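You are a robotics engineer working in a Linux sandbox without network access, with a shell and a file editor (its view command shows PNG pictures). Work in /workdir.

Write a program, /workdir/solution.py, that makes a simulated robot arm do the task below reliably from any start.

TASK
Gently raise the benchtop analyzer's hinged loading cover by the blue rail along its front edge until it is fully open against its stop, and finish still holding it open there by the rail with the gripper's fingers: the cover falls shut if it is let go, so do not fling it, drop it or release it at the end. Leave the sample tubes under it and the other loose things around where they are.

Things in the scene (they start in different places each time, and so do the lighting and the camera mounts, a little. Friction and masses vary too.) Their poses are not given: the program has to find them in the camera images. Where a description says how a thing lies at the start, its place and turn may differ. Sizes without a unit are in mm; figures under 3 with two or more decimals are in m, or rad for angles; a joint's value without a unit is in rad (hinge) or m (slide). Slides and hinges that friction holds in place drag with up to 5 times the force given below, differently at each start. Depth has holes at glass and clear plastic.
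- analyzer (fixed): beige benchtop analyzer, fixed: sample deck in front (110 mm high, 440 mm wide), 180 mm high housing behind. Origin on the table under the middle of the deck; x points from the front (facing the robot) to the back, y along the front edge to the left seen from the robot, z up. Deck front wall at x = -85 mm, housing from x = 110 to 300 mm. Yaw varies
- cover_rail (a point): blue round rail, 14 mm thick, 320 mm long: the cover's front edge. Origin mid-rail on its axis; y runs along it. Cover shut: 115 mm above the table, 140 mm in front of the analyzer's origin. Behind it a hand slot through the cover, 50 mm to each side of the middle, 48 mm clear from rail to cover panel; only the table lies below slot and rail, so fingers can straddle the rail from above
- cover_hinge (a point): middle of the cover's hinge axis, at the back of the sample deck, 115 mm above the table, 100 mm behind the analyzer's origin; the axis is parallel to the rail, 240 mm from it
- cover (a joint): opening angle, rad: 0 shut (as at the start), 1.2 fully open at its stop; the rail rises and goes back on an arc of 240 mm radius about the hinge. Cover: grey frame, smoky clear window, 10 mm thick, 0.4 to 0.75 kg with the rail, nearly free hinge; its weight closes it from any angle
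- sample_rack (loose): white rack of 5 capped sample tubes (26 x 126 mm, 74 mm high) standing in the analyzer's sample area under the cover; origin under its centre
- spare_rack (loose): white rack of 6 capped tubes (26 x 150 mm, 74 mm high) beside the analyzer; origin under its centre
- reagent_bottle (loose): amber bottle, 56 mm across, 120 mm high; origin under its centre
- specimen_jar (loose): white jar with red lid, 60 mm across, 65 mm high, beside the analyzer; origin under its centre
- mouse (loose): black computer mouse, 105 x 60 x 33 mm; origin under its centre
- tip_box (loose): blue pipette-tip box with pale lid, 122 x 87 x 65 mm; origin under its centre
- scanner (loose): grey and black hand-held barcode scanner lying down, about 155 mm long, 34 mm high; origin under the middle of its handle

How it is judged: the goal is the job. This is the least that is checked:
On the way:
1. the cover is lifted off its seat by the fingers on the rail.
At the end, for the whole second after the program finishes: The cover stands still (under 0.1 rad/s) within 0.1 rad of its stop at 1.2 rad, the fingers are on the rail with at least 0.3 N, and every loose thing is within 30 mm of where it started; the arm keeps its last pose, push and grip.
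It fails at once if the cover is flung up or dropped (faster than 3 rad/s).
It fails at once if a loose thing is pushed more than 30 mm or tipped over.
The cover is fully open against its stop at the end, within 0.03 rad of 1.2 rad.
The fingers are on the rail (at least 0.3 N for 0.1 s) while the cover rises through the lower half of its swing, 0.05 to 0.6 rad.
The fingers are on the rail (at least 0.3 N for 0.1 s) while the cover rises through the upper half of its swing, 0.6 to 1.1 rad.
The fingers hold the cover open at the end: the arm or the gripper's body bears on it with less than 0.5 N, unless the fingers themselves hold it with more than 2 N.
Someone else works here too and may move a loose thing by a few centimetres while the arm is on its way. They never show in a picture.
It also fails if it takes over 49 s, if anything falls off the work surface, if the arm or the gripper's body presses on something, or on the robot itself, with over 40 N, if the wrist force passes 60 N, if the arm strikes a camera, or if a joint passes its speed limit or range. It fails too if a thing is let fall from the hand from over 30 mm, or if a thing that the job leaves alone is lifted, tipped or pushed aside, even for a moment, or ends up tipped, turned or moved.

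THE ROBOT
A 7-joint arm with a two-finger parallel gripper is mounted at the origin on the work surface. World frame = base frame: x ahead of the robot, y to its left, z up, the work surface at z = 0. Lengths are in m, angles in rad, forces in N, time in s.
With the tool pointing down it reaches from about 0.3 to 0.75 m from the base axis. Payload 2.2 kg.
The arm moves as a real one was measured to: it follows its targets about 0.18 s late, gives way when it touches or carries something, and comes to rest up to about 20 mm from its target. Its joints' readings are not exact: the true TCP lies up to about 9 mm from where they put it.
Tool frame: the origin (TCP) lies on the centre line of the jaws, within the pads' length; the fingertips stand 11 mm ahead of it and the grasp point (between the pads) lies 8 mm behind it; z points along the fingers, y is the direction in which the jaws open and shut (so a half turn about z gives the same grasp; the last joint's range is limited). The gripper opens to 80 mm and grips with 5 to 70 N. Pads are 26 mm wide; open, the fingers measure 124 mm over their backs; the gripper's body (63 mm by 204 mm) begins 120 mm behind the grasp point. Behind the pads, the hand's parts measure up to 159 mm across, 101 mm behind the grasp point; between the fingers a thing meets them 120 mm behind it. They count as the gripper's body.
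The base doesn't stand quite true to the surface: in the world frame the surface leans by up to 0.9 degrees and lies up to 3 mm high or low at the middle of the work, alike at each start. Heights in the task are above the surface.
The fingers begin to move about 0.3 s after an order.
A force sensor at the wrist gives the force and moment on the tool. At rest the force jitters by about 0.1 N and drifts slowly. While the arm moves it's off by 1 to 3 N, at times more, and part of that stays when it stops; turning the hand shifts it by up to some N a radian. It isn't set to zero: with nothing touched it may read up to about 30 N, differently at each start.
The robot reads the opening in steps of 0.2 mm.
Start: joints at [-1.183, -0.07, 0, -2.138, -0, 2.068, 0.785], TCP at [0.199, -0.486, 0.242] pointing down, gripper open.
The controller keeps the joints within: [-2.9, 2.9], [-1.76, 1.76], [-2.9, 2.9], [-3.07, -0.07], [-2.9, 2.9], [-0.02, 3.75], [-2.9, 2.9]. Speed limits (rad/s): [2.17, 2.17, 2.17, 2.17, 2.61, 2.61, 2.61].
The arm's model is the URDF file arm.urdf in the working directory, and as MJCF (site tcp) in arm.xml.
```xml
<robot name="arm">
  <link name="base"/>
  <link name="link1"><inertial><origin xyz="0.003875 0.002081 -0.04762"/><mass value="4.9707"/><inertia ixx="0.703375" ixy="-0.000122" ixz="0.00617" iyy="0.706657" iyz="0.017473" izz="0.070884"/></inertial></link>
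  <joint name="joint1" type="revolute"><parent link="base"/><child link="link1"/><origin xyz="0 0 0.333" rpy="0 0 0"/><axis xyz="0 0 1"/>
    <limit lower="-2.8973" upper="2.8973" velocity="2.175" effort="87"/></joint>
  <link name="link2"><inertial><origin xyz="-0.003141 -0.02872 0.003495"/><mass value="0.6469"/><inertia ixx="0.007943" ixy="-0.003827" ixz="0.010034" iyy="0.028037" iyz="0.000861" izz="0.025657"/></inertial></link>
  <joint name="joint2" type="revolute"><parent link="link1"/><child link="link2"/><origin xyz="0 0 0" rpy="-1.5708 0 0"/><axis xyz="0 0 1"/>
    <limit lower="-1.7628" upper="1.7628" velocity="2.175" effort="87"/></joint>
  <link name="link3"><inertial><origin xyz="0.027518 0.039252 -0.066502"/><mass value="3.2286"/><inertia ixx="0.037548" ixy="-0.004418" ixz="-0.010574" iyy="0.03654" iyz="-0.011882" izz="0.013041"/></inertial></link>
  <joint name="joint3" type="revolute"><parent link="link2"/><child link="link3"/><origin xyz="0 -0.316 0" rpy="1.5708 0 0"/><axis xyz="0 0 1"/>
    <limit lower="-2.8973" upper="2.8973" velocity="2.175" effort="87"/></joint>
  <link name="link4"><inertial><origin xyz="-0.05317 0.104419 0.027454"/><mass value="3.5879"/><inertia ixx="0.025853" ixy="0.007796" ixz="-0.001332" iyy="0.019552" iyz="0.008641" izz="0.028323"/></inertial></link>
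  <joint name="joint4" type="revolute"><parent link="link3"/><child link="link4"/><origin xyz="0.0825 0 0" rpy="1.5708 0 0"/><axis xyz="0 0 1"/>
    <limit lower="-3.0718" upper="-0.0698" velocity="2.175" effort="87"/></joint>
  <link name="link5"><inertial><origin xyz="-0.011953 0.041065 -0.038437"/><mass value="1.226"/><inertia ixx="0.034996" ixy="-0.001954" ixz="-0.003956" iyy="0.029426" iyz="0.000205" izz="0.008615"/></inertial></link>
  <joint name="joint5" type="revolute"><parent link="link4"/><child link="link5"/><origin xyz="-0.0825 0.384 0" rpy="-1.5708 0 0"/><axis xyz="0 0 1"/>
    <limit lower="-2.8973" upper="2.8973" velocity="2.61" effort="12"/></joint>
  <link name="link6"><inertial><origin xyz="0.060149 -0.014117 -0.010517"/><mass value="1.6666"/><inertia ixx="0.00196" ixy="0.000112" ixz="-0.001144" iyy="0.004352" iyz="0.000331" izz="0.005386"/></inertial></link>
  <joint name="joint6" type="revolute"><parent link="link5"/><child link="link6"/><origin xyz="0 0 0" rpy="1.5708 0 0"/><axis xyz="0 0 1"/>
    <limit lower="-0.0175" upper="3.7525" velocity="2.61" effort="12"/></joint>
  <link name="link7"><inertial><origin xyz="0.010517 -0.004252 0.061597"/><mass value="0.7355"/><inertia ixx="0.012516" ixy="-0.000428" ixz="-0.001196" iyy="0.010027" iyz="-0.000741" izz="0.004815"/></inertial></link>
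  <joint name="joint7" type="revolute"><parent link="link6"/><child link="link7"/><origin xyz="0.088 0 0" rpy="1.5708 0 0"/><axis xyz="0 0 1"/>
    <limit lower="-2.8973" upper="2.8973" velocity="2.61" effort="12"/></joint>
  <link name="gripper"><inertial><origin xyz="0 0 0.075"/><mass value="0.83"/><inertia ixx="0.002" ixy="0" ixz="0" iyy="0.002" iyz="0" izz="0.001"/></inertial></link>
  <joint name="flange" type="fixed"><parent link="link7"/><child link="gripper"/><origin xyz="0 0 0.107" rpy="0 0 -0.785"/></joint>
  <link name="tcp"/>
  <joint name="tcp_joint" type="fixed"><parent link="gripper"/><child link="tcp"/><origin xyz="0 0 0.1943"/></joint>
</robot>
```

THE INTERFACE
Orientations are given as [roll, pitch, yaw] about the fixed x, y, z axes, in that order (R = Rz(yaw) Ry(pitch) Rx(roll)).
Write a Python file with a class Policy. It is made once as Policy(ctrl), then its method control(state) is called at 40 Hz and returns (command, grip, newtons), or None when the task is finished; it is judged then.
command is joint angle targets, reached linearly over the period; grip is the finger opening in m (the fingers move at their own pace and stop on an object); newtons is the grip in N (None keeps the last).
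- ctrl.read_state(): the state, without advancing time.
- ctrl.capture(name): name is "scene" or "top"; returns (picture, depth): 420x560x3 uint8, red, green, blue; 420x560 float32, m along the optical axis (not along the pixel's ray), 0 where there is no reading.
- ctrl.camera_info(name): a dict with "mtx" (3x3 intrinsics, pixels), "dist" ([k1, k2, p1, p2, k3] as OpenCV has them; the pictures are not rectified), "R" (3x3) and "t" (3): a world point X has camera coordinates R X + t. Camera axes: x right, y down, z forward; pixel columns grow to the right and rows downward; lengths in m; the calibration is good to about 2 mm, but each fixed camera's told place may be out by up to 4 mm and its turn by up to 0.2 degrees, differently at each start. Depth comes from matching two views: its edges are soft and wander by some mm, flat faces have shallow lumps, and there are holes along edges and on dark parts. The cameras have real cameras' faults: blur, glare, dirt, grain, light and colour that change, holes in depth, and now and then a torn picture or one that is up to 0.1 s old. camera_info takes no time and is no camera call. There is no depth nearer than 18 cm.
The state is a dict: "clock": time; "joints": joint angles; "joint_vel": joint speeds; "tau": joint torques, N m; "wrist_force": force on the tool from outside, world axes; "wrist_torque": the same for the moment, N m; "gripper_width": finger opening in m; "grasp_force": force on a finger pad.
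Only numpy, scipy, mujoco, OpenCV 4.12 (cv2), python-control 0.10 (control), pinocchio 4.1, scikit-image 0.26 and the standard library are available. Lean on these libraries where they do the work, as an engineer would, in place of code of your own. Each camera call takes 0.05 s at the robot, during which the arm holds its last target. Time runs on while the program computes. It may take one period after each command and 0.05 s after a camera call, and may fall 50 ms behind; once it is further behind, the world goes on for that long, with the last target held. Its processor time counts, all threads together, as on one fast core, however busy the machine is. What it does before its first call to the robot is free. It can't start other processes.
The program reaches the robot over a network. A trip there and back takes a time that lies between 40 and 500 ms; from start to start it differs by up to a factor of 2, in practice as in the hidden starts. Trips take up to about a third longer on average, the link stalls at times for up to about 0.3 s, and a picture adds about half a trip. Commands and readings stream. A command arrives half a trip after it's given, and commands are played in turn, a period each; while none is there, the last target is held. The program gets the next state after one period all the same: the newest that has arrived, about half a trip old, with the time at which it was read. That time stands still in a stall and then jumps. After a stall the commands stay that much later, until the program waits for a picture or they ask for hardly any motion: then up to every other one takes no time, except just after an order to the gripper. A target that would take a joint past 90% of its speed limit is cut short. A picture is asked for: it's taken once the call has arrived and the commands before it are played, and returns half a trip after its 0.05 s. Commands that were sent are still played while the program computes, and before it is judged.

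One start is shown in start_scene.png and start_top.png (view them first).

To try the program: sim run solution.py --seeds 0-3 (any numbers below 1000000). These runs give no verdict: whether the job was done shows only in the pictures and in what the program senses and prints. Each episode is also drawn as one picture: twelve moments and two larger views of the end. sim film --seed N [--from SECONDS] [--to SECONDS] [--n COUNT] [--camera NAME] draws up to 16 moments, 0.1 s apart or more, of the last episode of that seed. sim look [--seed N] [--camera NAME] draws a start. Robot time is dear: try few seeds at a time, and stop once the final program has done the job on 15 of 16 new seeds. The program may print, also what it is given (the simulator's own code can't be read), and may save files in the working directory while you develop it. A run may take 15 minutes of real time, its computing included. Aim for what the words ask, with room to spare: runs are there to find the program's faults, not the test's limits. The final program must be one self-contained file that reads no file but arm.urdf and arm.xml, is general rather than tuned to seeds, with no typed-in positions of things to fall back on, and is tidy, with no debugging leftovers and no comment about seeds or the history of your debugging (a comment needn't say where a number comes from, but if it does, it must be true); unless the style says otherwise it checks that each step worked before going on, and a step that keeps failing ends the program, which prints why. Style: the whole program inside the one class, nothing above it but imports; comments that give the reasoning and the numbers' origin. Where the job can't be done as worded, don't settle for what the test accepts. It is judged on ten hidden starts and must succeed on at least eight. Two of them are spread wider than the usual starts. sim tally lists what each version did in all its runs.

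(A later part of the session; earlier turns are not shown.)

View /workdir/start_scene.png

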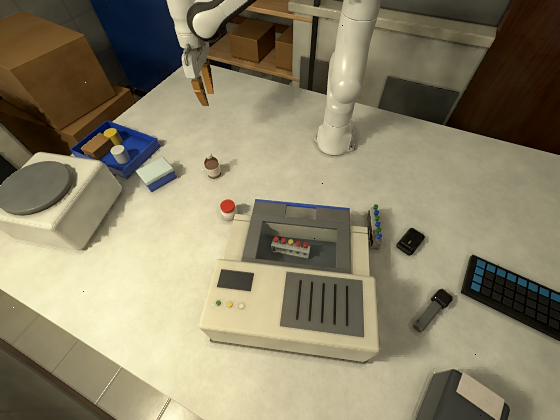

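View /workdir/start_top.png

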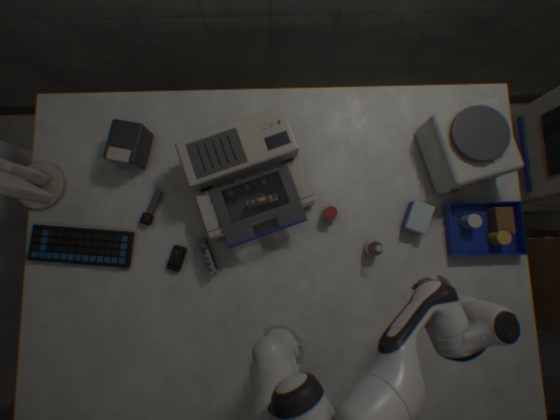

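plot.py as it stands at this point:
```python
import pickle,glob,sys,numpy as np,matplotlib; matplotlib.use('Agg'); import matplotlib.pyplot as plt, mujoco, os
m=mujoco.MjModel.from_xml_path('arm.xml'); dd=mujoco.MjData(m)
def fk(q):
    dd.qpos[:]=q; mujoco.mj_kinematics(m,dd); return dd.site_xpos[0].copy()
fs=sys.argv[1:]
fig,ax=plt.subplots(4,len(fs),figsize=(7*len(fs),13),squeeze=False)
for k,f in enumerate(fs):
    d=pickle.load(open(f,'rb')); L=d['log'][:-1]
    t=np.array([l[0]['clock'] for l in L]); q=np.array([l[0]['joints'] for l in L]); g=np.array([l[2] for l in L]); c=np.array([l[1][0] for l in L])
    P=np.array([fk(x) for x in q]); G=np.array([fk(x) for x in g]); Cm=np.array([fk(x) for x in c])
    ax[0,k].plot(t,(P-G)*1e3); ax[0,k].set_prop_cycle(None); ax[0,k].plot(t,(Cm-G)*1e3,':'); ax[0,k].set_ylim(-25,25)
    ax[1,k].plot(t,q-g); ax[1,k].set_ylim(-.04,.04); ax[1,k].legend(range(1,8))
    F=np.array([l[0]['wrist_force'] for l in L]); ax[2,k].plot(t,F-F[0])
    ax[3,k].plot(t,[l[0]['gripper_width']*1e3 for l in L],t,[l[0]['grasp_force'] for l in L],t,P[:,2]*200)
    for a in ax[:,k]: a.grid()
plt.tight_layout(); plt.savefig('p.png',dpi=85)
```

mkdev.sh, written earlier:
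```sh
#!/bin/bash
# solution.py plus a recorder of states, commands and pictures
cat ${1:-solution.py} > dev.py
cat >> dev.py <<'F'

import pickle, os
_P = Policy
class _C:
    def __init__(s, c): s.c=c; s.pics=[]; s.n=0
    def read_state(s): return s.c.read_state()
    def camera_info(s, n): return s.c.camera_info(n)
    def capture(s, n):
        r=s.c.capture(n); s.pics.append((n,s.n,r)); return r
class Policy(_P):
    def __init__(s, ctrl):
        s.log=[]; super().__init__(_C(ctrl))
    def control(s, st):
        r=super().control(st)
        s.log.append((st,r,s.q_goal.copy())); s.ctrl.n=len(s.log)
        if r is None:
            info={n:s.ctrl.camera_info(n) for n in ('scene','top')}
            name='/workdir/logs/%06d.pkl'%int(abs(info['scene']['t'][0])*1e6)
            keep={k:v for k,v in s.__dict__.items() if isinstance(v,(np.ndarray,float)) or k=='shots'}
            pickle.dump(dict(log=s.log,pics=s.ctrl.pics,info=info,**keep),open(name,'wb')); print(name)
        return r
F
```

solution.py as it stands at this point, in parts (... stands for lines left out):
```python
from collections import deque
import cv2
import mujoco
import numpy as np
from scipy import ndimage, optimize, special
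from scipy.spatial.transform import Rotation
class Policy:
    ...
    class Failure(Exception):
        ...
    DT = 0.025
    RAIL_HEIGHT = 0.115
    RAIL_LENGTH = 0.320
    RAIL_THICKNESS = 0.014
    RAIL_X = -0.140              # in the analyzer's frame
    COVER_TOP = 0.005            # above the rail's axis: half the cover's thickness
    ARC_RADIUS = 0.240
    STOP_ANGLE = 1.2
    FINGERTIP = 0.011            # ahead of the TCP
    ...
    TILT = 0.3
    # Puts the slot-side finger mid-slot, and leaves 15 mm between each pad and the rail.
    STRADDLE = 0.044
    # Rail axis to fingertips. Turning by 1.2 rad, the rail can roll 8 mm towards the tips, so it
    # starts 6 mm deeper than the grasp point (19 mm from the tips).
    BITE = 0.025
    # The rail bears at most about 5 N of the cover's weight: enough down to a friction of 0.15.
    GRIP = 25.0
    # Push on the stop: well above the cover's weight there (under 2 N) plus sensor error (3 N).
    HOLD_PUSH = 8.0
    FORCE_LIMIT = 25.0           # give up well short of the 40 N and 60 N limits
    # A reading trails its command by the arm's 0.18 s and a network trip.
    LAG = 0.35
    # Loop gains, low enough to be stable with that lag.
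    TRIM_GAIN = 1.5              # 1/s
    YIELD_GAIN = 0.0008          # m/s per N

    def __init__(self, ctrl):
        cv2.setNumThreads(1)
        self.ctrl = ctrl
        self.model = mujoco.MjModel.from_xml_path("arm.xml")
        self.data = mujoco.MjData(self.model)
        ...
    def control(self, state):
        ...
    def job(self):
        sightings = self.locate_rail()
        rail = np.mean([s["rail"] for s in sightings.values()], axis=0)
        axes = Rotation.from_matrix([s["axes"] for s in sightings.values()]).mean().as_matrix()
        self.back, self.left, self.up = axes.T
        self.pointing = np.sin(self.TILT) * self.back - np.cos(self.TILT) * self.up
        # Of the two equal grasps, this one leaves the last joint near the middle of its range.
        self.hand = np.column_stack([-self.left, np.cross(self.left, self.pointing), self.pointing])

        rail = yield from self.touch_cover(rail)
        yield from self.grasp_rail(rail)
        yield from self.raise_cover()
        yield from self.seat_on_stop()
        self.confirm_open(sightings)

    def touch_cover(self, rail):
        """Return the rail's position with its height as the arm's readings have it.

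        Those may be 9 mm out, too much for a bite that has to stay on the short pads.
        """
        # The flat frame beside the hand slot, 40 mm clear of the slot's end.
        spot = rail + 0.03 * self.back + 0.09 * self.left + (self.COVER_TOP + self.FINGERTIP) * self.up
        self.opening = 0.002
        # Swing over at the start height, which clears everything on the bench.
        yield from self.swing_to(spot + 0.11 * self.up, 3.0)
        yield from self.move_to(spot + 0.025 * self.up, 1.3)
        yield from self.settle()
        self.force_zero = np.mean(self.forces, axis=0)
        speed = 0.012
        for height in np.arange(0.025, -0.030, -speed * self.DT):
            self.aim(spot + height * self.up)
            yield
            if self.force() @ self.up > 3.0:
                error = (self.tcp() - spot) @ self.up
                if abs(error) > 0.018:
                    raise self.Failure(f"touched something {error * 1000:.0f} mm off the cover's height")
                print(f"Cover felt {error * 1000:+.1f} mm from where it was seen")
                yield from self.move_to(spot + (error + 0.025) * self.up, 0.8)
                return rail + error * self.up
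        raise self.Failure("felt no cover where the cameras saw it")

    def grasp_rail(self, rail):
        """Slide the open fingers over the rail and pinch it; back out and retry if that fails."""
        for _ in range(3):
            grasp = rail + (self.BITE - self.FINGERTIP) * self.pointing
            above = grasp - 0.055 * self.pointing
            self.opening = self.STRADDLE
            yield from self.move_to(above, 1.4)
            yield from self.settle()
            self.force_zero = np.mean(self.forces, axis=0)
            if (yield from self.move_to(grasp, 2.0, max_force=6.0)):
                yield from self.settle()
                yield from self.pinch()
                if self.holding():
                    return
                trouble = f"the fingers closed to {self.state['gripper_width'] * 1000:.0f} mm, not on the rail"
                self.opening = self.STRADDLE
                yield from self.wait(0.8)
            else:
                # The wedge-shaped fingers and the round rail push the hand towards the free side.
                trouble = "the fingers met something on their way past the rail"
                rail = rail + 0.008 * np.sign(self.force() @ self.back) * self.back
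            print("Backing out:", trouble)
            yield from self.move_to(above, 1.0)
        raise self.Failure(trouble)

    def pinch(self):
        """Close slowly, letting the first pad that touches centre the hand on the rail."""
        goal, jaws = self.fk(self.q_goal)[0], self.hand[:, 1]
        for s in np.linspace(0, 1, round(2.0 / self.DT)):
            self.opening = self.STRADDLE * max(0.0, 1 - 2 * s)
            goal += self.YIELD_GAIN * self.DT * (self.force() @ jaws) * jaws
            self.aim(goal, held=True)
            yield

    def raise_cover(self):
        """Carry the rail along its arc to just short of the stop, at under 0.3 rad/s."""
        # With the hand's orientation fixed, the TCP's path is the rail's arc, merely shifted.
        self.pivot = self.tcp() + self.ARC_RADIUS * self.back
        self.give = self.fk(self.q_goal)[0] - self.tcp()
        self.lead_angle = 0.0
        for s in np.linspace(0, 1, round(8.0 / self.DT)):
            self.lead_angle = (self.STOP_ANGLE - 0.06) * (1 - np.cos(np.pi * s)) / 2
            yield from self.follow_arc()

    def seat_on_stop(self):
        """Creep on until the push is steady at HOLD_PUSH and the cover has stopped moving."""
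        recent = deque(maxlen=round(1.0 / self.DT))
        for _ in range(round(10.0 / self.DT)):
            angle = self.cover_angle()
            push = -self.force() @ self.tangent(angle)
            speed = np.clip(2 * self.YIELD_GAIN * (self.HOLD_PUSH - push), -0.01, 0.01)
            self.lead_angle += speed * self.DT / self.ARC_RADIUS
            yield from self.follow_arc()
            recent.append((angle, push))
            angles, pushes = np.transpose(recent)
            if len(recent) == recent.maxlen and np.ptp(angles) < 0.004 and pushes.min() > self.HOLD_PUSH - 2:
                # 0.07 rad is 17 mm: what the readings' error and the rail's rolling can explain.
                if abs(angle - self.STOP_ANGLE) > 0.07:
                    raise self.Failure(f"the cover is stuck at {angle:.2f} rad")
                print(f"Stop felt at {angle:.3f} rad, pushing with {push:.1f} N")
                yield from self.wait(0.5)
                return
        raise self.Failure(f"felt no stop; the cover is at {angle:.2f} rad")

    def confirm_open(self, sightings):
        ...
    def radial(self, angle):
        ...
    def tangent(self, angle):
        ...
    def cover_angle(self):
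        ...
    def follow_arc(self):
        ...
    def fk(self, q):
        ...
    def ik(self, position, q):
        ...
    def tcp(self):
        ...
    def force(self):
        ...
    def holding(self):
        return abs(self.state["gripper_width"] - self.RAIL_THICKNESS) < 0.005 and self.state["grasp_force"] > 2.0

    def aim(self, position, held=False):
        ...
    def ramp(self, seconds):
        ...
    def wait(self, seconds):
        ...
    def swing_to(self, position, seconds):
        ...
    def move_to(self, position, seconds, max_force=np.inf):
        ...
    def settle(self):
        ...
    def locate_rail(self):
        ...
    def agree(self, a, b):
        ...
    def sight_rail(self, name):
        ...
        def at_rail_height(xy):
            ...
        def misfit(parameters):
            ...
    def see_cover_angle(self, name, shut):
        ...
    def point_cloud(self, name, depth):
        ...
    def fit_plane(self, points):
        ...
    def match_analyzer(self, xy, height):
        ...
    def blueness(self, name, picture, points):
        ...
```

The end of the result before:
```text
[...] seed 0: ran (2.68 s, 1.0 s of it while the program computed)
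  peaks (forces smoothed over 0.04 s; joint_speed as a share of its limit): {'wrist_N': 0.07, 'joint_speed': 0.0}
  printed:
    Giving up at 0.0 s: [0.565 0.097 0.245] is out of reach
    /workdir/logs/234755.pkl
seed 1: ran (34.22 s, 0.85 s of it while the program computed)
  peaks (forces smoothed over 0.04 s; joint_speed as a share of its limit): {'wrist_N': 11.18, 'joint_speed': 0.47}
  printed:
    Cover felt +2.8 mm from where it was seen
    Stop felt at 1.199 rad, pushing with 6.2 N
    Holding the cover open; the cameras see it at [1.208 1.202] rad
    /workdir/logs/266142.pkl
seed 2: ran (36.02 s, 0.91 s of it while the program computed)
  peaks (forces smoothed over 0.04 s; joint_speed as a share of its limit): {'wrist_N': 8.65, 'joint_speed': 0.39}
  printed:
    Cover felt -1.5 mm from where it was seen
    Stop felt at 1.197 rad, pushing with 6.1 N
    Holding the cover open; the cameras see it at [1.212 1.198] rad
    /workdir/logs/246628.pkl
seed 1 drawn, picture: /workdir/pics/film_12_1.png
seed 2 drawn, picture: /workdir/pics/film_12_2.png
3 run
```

```bash
cd /workdir; sed -i 's/np.column_stack(\[-self.left, np.cross(self.left, self.pointing), self.pointing\])/np.column_stack([self.left, np.cross(self.pointing, self.left), self.pointing])/' solution.py; python plot.py logs/266142.pkl logs/246628.pkl
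```

View /workdir/p.png

View /workdir/pics/film_12_1.png

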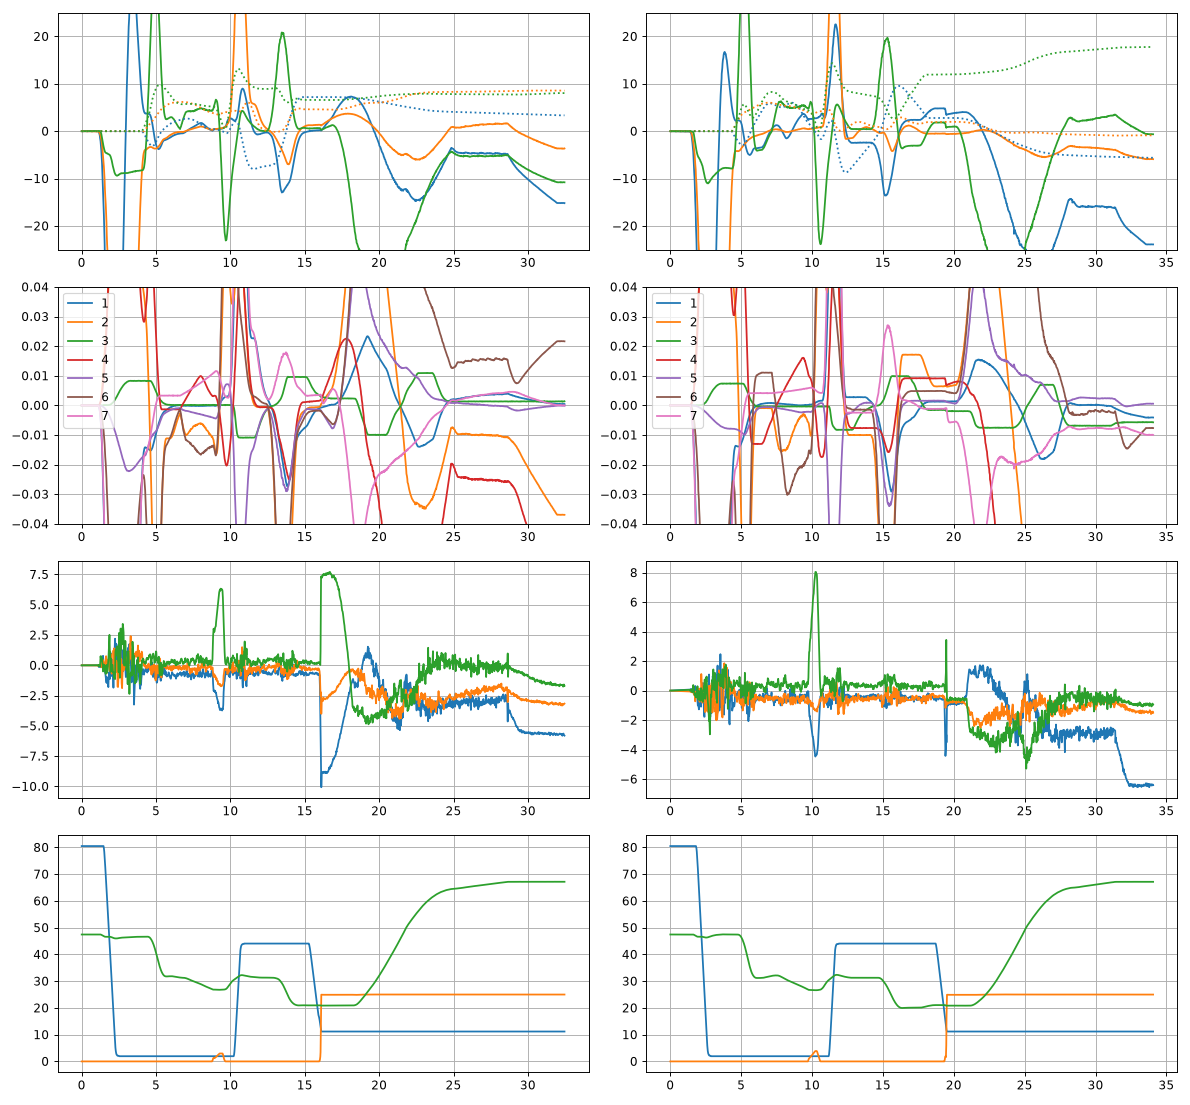

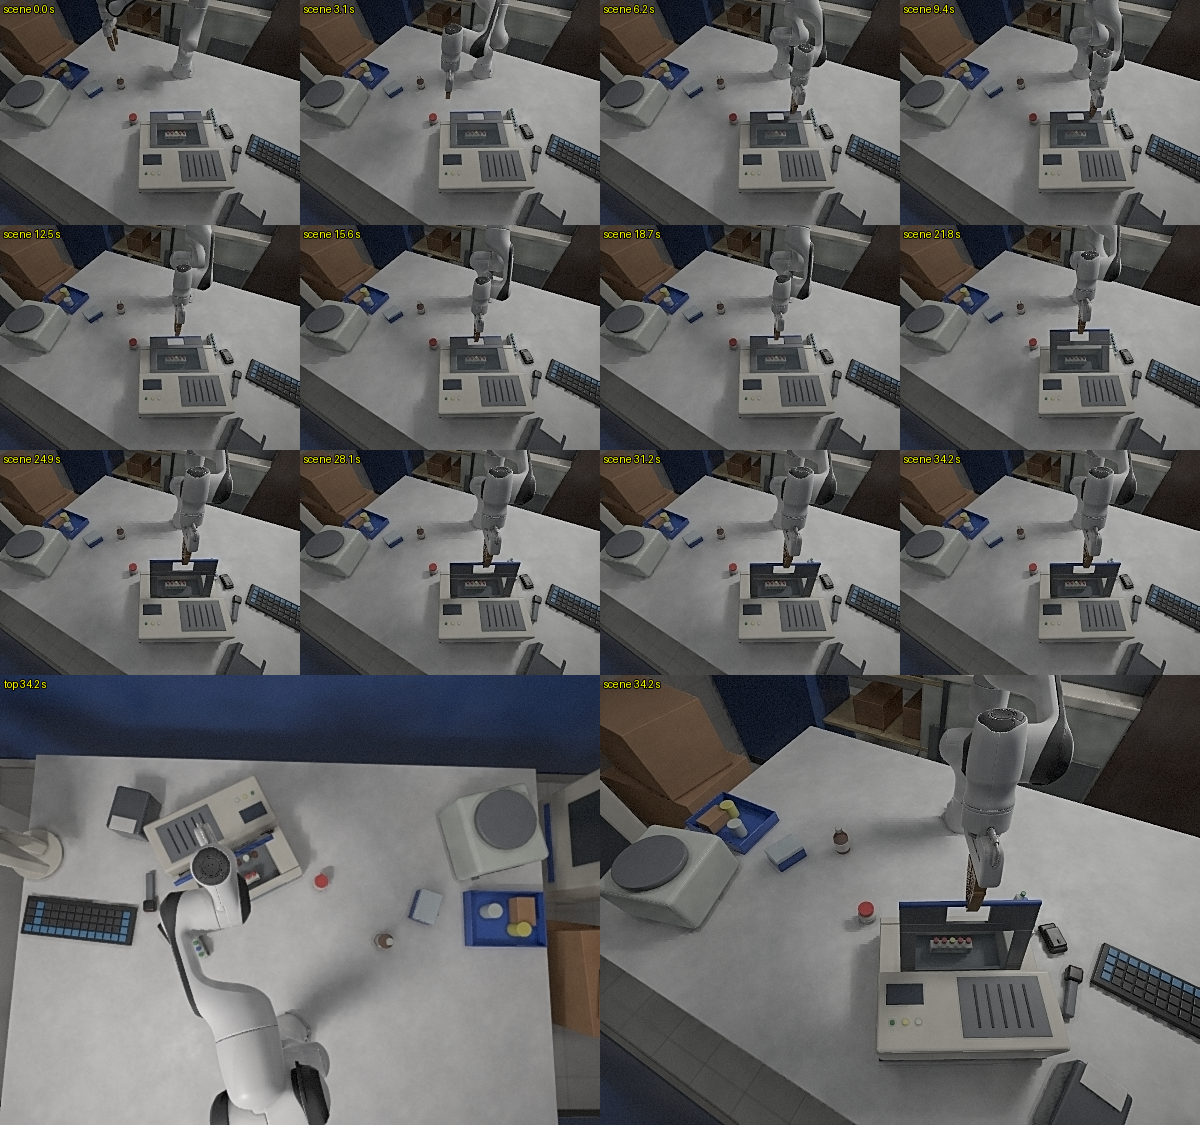

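```bash
cd /workdir; python - <<'E'
s=open('solution.py').read()
def rep(a,b):
    global s
    assert s.count(a)==1,a
    s=s.replace(a,b)
rep('''    # Push on the stop: well above the cover's weight there (under 2 N) plus sensor error (3 N).
    HOLD_PUSH = 8.0
''','''    # A push that only the stop can resist: weight and pad friction measured about 3.5 N near the
    # stop, and the sensor may be 3 N out.
    HOLD_PUSH = 7.5
''')
rep('''    # Loop gains, low enough to be stable with that lag.
''','''    # Loop gains, low enough to be stable with that lag (the arm measured about 0.4 N/mm stiff).
''')
rep("YIELD_GAIN = 0.0008 ","YIELD_GAIN = 0.0015 ")
rep('''        goal, jaws = self.fk(self.q_goal)[0], self.hand[:, 1]
''','''        goal = self.fk(self.q_goal)[0]
''')
rep("(self.force() @ jaws) * jaws","self.force()")
rep("(self.STOP_ANGLE - 0.06)","(self.STOP_ANGLE - 0.03)")
rep('''"""Creep on until the push is steady at HOLD_PUSH and the cover has stopped moving."""''','''"""Creep on, at 10 mm/s at most, until the cover stands still under HOLD_PUSH."""''')
rep('''            speed = np.clip(2 * self.YIELD_GAIN * (self.HOLD_PUSH - push), -0.01, 0.01)
''','''            # Aim a little beyond the push wanted, or it would only be approached and never reached.
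            speed = np.clip(2 * self.YIELD_GAIN * (self.HOLD_PUSH + 2 - push), -0.01, 0.01)
''')
rep("round(1.0 / self.DT))\n        for _ in range(round(10.0","round(0.7 / self.DT))\n        for _ in range(round(10.0")
rep("pushes.min() > self.HOLD_PUSH - 2:","pushes.min() > self.HOLD_PUSH:")
rep('''        return abs(self.state["gripper_width"] - self.RAIL_THICKNESS) < 0.005 and self.state["grasp_force"] > 2.0
''','''        """The pads give a little: gripping the 14 mm rail, the opening reads about 11 mm."""
        return 0.007 < self.state["gripper_width"] < 0.017 and self.state["grasp_force"] > 2.0
''')
open('solution.py','w').write(s)
E
cat > reach.py <<'E'
import numpy as np
from solution import Policy
class C:
    def read_state(s): return {'joints':[-1.183,-.06,0,-2.138,0,2.068,.785]}
p=Policy(C()); up=np.array([0,0,1.])
for x in (.33,.38,.45,.55,.6,.63,.66):
  row=[]
  for y in (-.2,0,.2):
    for yaw in (-.8,0,.8):
        b=np.array([np.cos(yaw),np.sin(yaw),0]); l=np.cross(up,b); pt=np.sin(p.TILT)*b-np.cos(p.TILT)*up
        p.hand=np.c_[l,np.cross(pt,l),pt]; r=np.array([x,y,.115]); q=p.q_goal.copy(); q[0]=np.arctan2(y,x)
        try:
            q=p.ik(r+.03*b+.09*l+.126*up,q); q=p.ik(r+.03*b+.09*l,q)
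            for a in np.linspace(0,1.33,20): q=p.ik(r+.014*pt+.24*((1-np.cos(a))*b+np.sin(a)*up),q)
            row.append('%5.2f'%q[3])
        except p.Failure: row.append('  X  ')
  print(x,*row)
E
python reach.py; ./mkdev.sh; rm logs/*; sim run dev.py --seeds 0,3-5 || true
```

```text
0.33   X     X     X     X     X     X   -2.32 -2.19   X  
0.38 -2.03 -2.05 -2.19 -2.24   X     X   -2.19 -2.05 -2.03
0.45 -1.80 -1.81 -1.97 -2.02 -1.95 -2.02 -1.97 -1.81 -1.80
0.55 -1.37 -1.36 -1.58 -1.64 -1.52 -1.64 -1.58 -1.36 -1.37
0.6 -1.05 -1.00 -1.32 -1.38 -1.23 -1.38 -1.32 -1.00 -1.05
0.63 -0.68   X   -1.12 -1.19 -0.98 -1.19 -1.12   X   -0.68
0.66   X     X   -0.82 -0.93   X   -0.93 -0.82   X     X  
seed 0: ran (35.34 s, 1.0 s of it while the program computed)
  peaks (forces smoothed over 0.04 s; joint_speed as a share of its limit): {'wrist_N': 8.77, 'joint_speed': 0.41}
  printed:
    Cover felt +0.2 mm from where it was seen
    Stop felt at 1.211 rad, pushing with 8.6 N
    Holding the cover open; the cameras see it at [1.208 1.202] rad
    /workdir/logs/234755.pkl
seed 3: ran (33.6 s, 0.97 s of it while the program computed)
  peaks (forces smoothed over 0.04 s; joint_speed as a share of its limit): {'wrist_N': 8.68, 'joint_speed': 0.39}
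  printed:
    Cover felt +2.2 mm from where it was seen
    Stop felt at 1.207 rad, pushing with 8.1 N
    Holding the cover open; the cameras see it at [1.209 1.206] rad
    /workdir/logs/274079.pkl
seed 4: ran (19.73 s, 0.99 s of it while the program computed)
  peaks (forces smoothed over 0.04 s; joint_speed as a share of its limit): {'wrist_N': 5.59, 'joint_speed': 0.43}
  printed:
    Cover felt +0.7 mm from where it was seen
    Giving up at 18.2 s: the arm stays 9 mm from its goal
    /workdir/logs/240787.pkl
seed 5: ran (34.37 s, 0.95 s of it while the program computed)
  peaks (forces smoothed over 0.04 s; joint_speed as a share of its limit): {'wrist_N': 8.41, 'joint_speed': 0.41}
  printed:
    Cover felt -0.6 mm from where it was seen
    Stop felt at 1.202 rad, pushing with 8.2 N
    Holding the cover open; the cameras see it at [1.21  1.198] rad
    /workdir/logs/267381.pkl
seed 0 drawn, picture: /workdir/pics/film_16_0.png
seed 3 drawn, picture: /workdir/pics/film_16_3.png
seed 4 drawn, picture: /workdir/pics/film_16_4.png
seed 5 drawn, picture: /workdir/pics/film_16_5.png
4 run
```

```bash
cd /workdir; python plot.py logs/240787.pkl logs/234755.pkl logs/267381.pkl
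```

View /workdir/p.png

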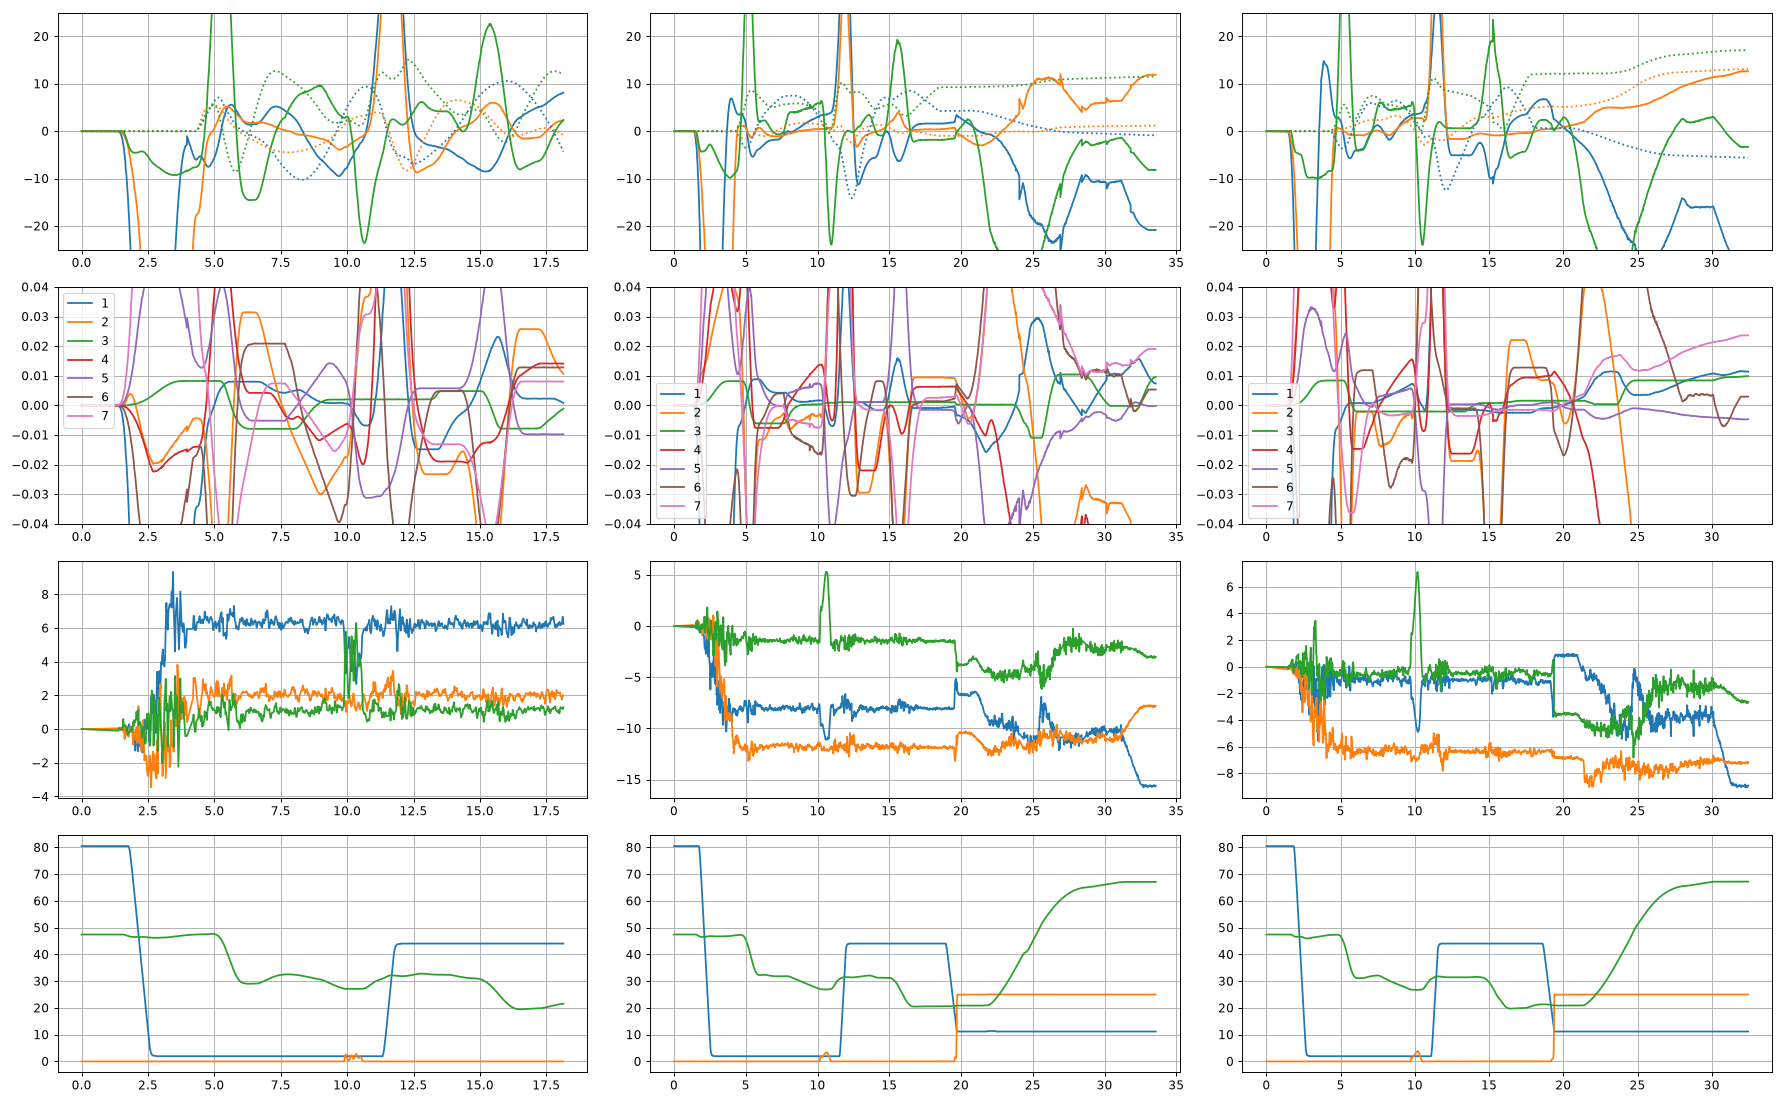

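```bash
cd /workdir; cat > ident.py <<'E'
import pickle,glob,numpy as np,mujoco,matplotlib; matplotlib.use('Agg'); import matplotlib.pyplot as plt
from scipy.ndimage import gaussian_filter1d as gf
m=mujoco.MjModel.from_xml_path('arm.xml'); dd=mujoco.MjData(m)
def grav(q):
    dd.qpos[:]=q; mujoco.mj_forward(m,dd); return dd.qfrc_bias.copy()
fs=sorted(glob.glob('logs/*'))+sorted(glob.glob('old/*'))
fig,ax=plt.subplots(len(fs),8,figsize=(26,3*len(fs)))
for k,f in enumerate(fs):
    L=pickle.load(open(f,'rb'))['log'][1:-1]
    L=[l for l in L]; n=next((i for i,l in enumerate(L) if l[0]['grasp_force']>10),len(L)); L=L[:n]
    t=np.array([l[0]['clock'] for l in L]); q=np.array([l[0]['joints'] for l in L]); v=np.array([l[0]['joint_vel'] for l in L]); c=np.array([l[1][0] for l in L])
    i=np.arange(len(L)); ax[k,7].plot(t-t[0]-i*.025)
    best=[]
    sl=slice(170,None)
    for d in range(0,24):
        e=(c[np.maximum(i-d,0)]-q)[sl]; tot=0; ps=[]
        for j in range(7):
            vv=gf(v[sl,j],1); mk=abs(vv)>.006
            A=np.c_[vv,np.sign(vv),np.ones(len(vv))][mk]
            if mk.sum()<10: ps.append([0,0,0]); continue
            p=np.linalg.lstsq(A,e[mk,j],rcond=None)[0]; tot+=((A@p-e[mk,j])**2).sum(); ps.append(p)
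        best.append((tot,d,np.array(ps)))
    tot,d,ps=min(best,key=lambda b:b[0]); print(f,d*.025,tot); print(ps.T.round(3))
    e=(c[np.maximum(i-d,0)]-q)
    for j in range(7): ax[k,j].plot(gf(v[sl,j],1),(e[:,j]-ps[j,0]*v[:,j])[sl],'.-',lw=.3,ms=2); ax[k,j].set_ylim(-.06,.06); ax[k,j].grid()
plt.tight_layout(); plt.savefig('p.png',dpi=72)
E
python ident.py
```

View /workdir/p.png

```text
logs/234755.pkl 0.325 0.018957677593352252
[[ 0.047  0.118  0.037  0.105  0.03   0.     0.019]
 [ 0.005  0.015  0.007  0.014  0.021  0.023  0.029]
 [-0.005 -0.02   0.008 -0.006  0.003 -0.007 -0.003]]
logs/240787.pkl 0.45 0.033057123541775105
[[ 0.013  0.089 -0.061  0.095  0.019  0.017  0.007]
 [ 0.007  0.015  0.011  0.014  0.021  0.022  0.029]
 [-0.001 -0.02   0.003 -0.006  0.002 -0.007 -0.002]]
logs/267381.pkl 0.325 0.02434000343793456
[[ 0.044  0.152  0.112  0.119  0.03   0.058  0.034]
 [ 0.003  0.015  0.006  0.013  0.021  0.024  0.03 ]
 [-0.003 -0.022 -0.006 -0.001  0.002 -0.007  0.001]]
logs/274079.pkl 0.325 0.023735761727522512
[[ 0.028  0.133 -0.112  0.112  0.027 -0.004  0.031]
 [ 0.005  0.014  0.012  0.014  0.022  0.025  0.029]
 [-0.005 -0.024  0.004 -0.001  0.003 -0.008 -0.002]]
old/234755.pkl 0.25 0.0020228789186612617
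[[ 0.036  0.069  0.051 -0.006  0.     0.051  0.038]
 [ 0.008  0.012  0.008  0.011  0.     0.01   0.007]
 [ 0.008 -0.027 -0.008 -0.011  0.     0.01  -0.007]]
old/246628.pkl 0.30000000000000004 0.002165448570136559
[[ 0.499  0.07   0.078 -0.007  0.     0.048  0.002]
 [ 0.006  0.013  0.008  0.011  0.     0.011  0.007]
 [ 0.006 -0.028 -0.008 -0.011  0.     0.011 -0.007]]
old/266142.pkl 0.25 0.00591966465659349
[[ 0.023 -0.028  0.056 -0.053  0.     0.038  0.014]
 [ 0.008  0.019  0.008  0.02   0.     0.01   0.007]
 [ 0.008 -0.024 -0.008 -0.008  0.     0.01  -0.007]]
```

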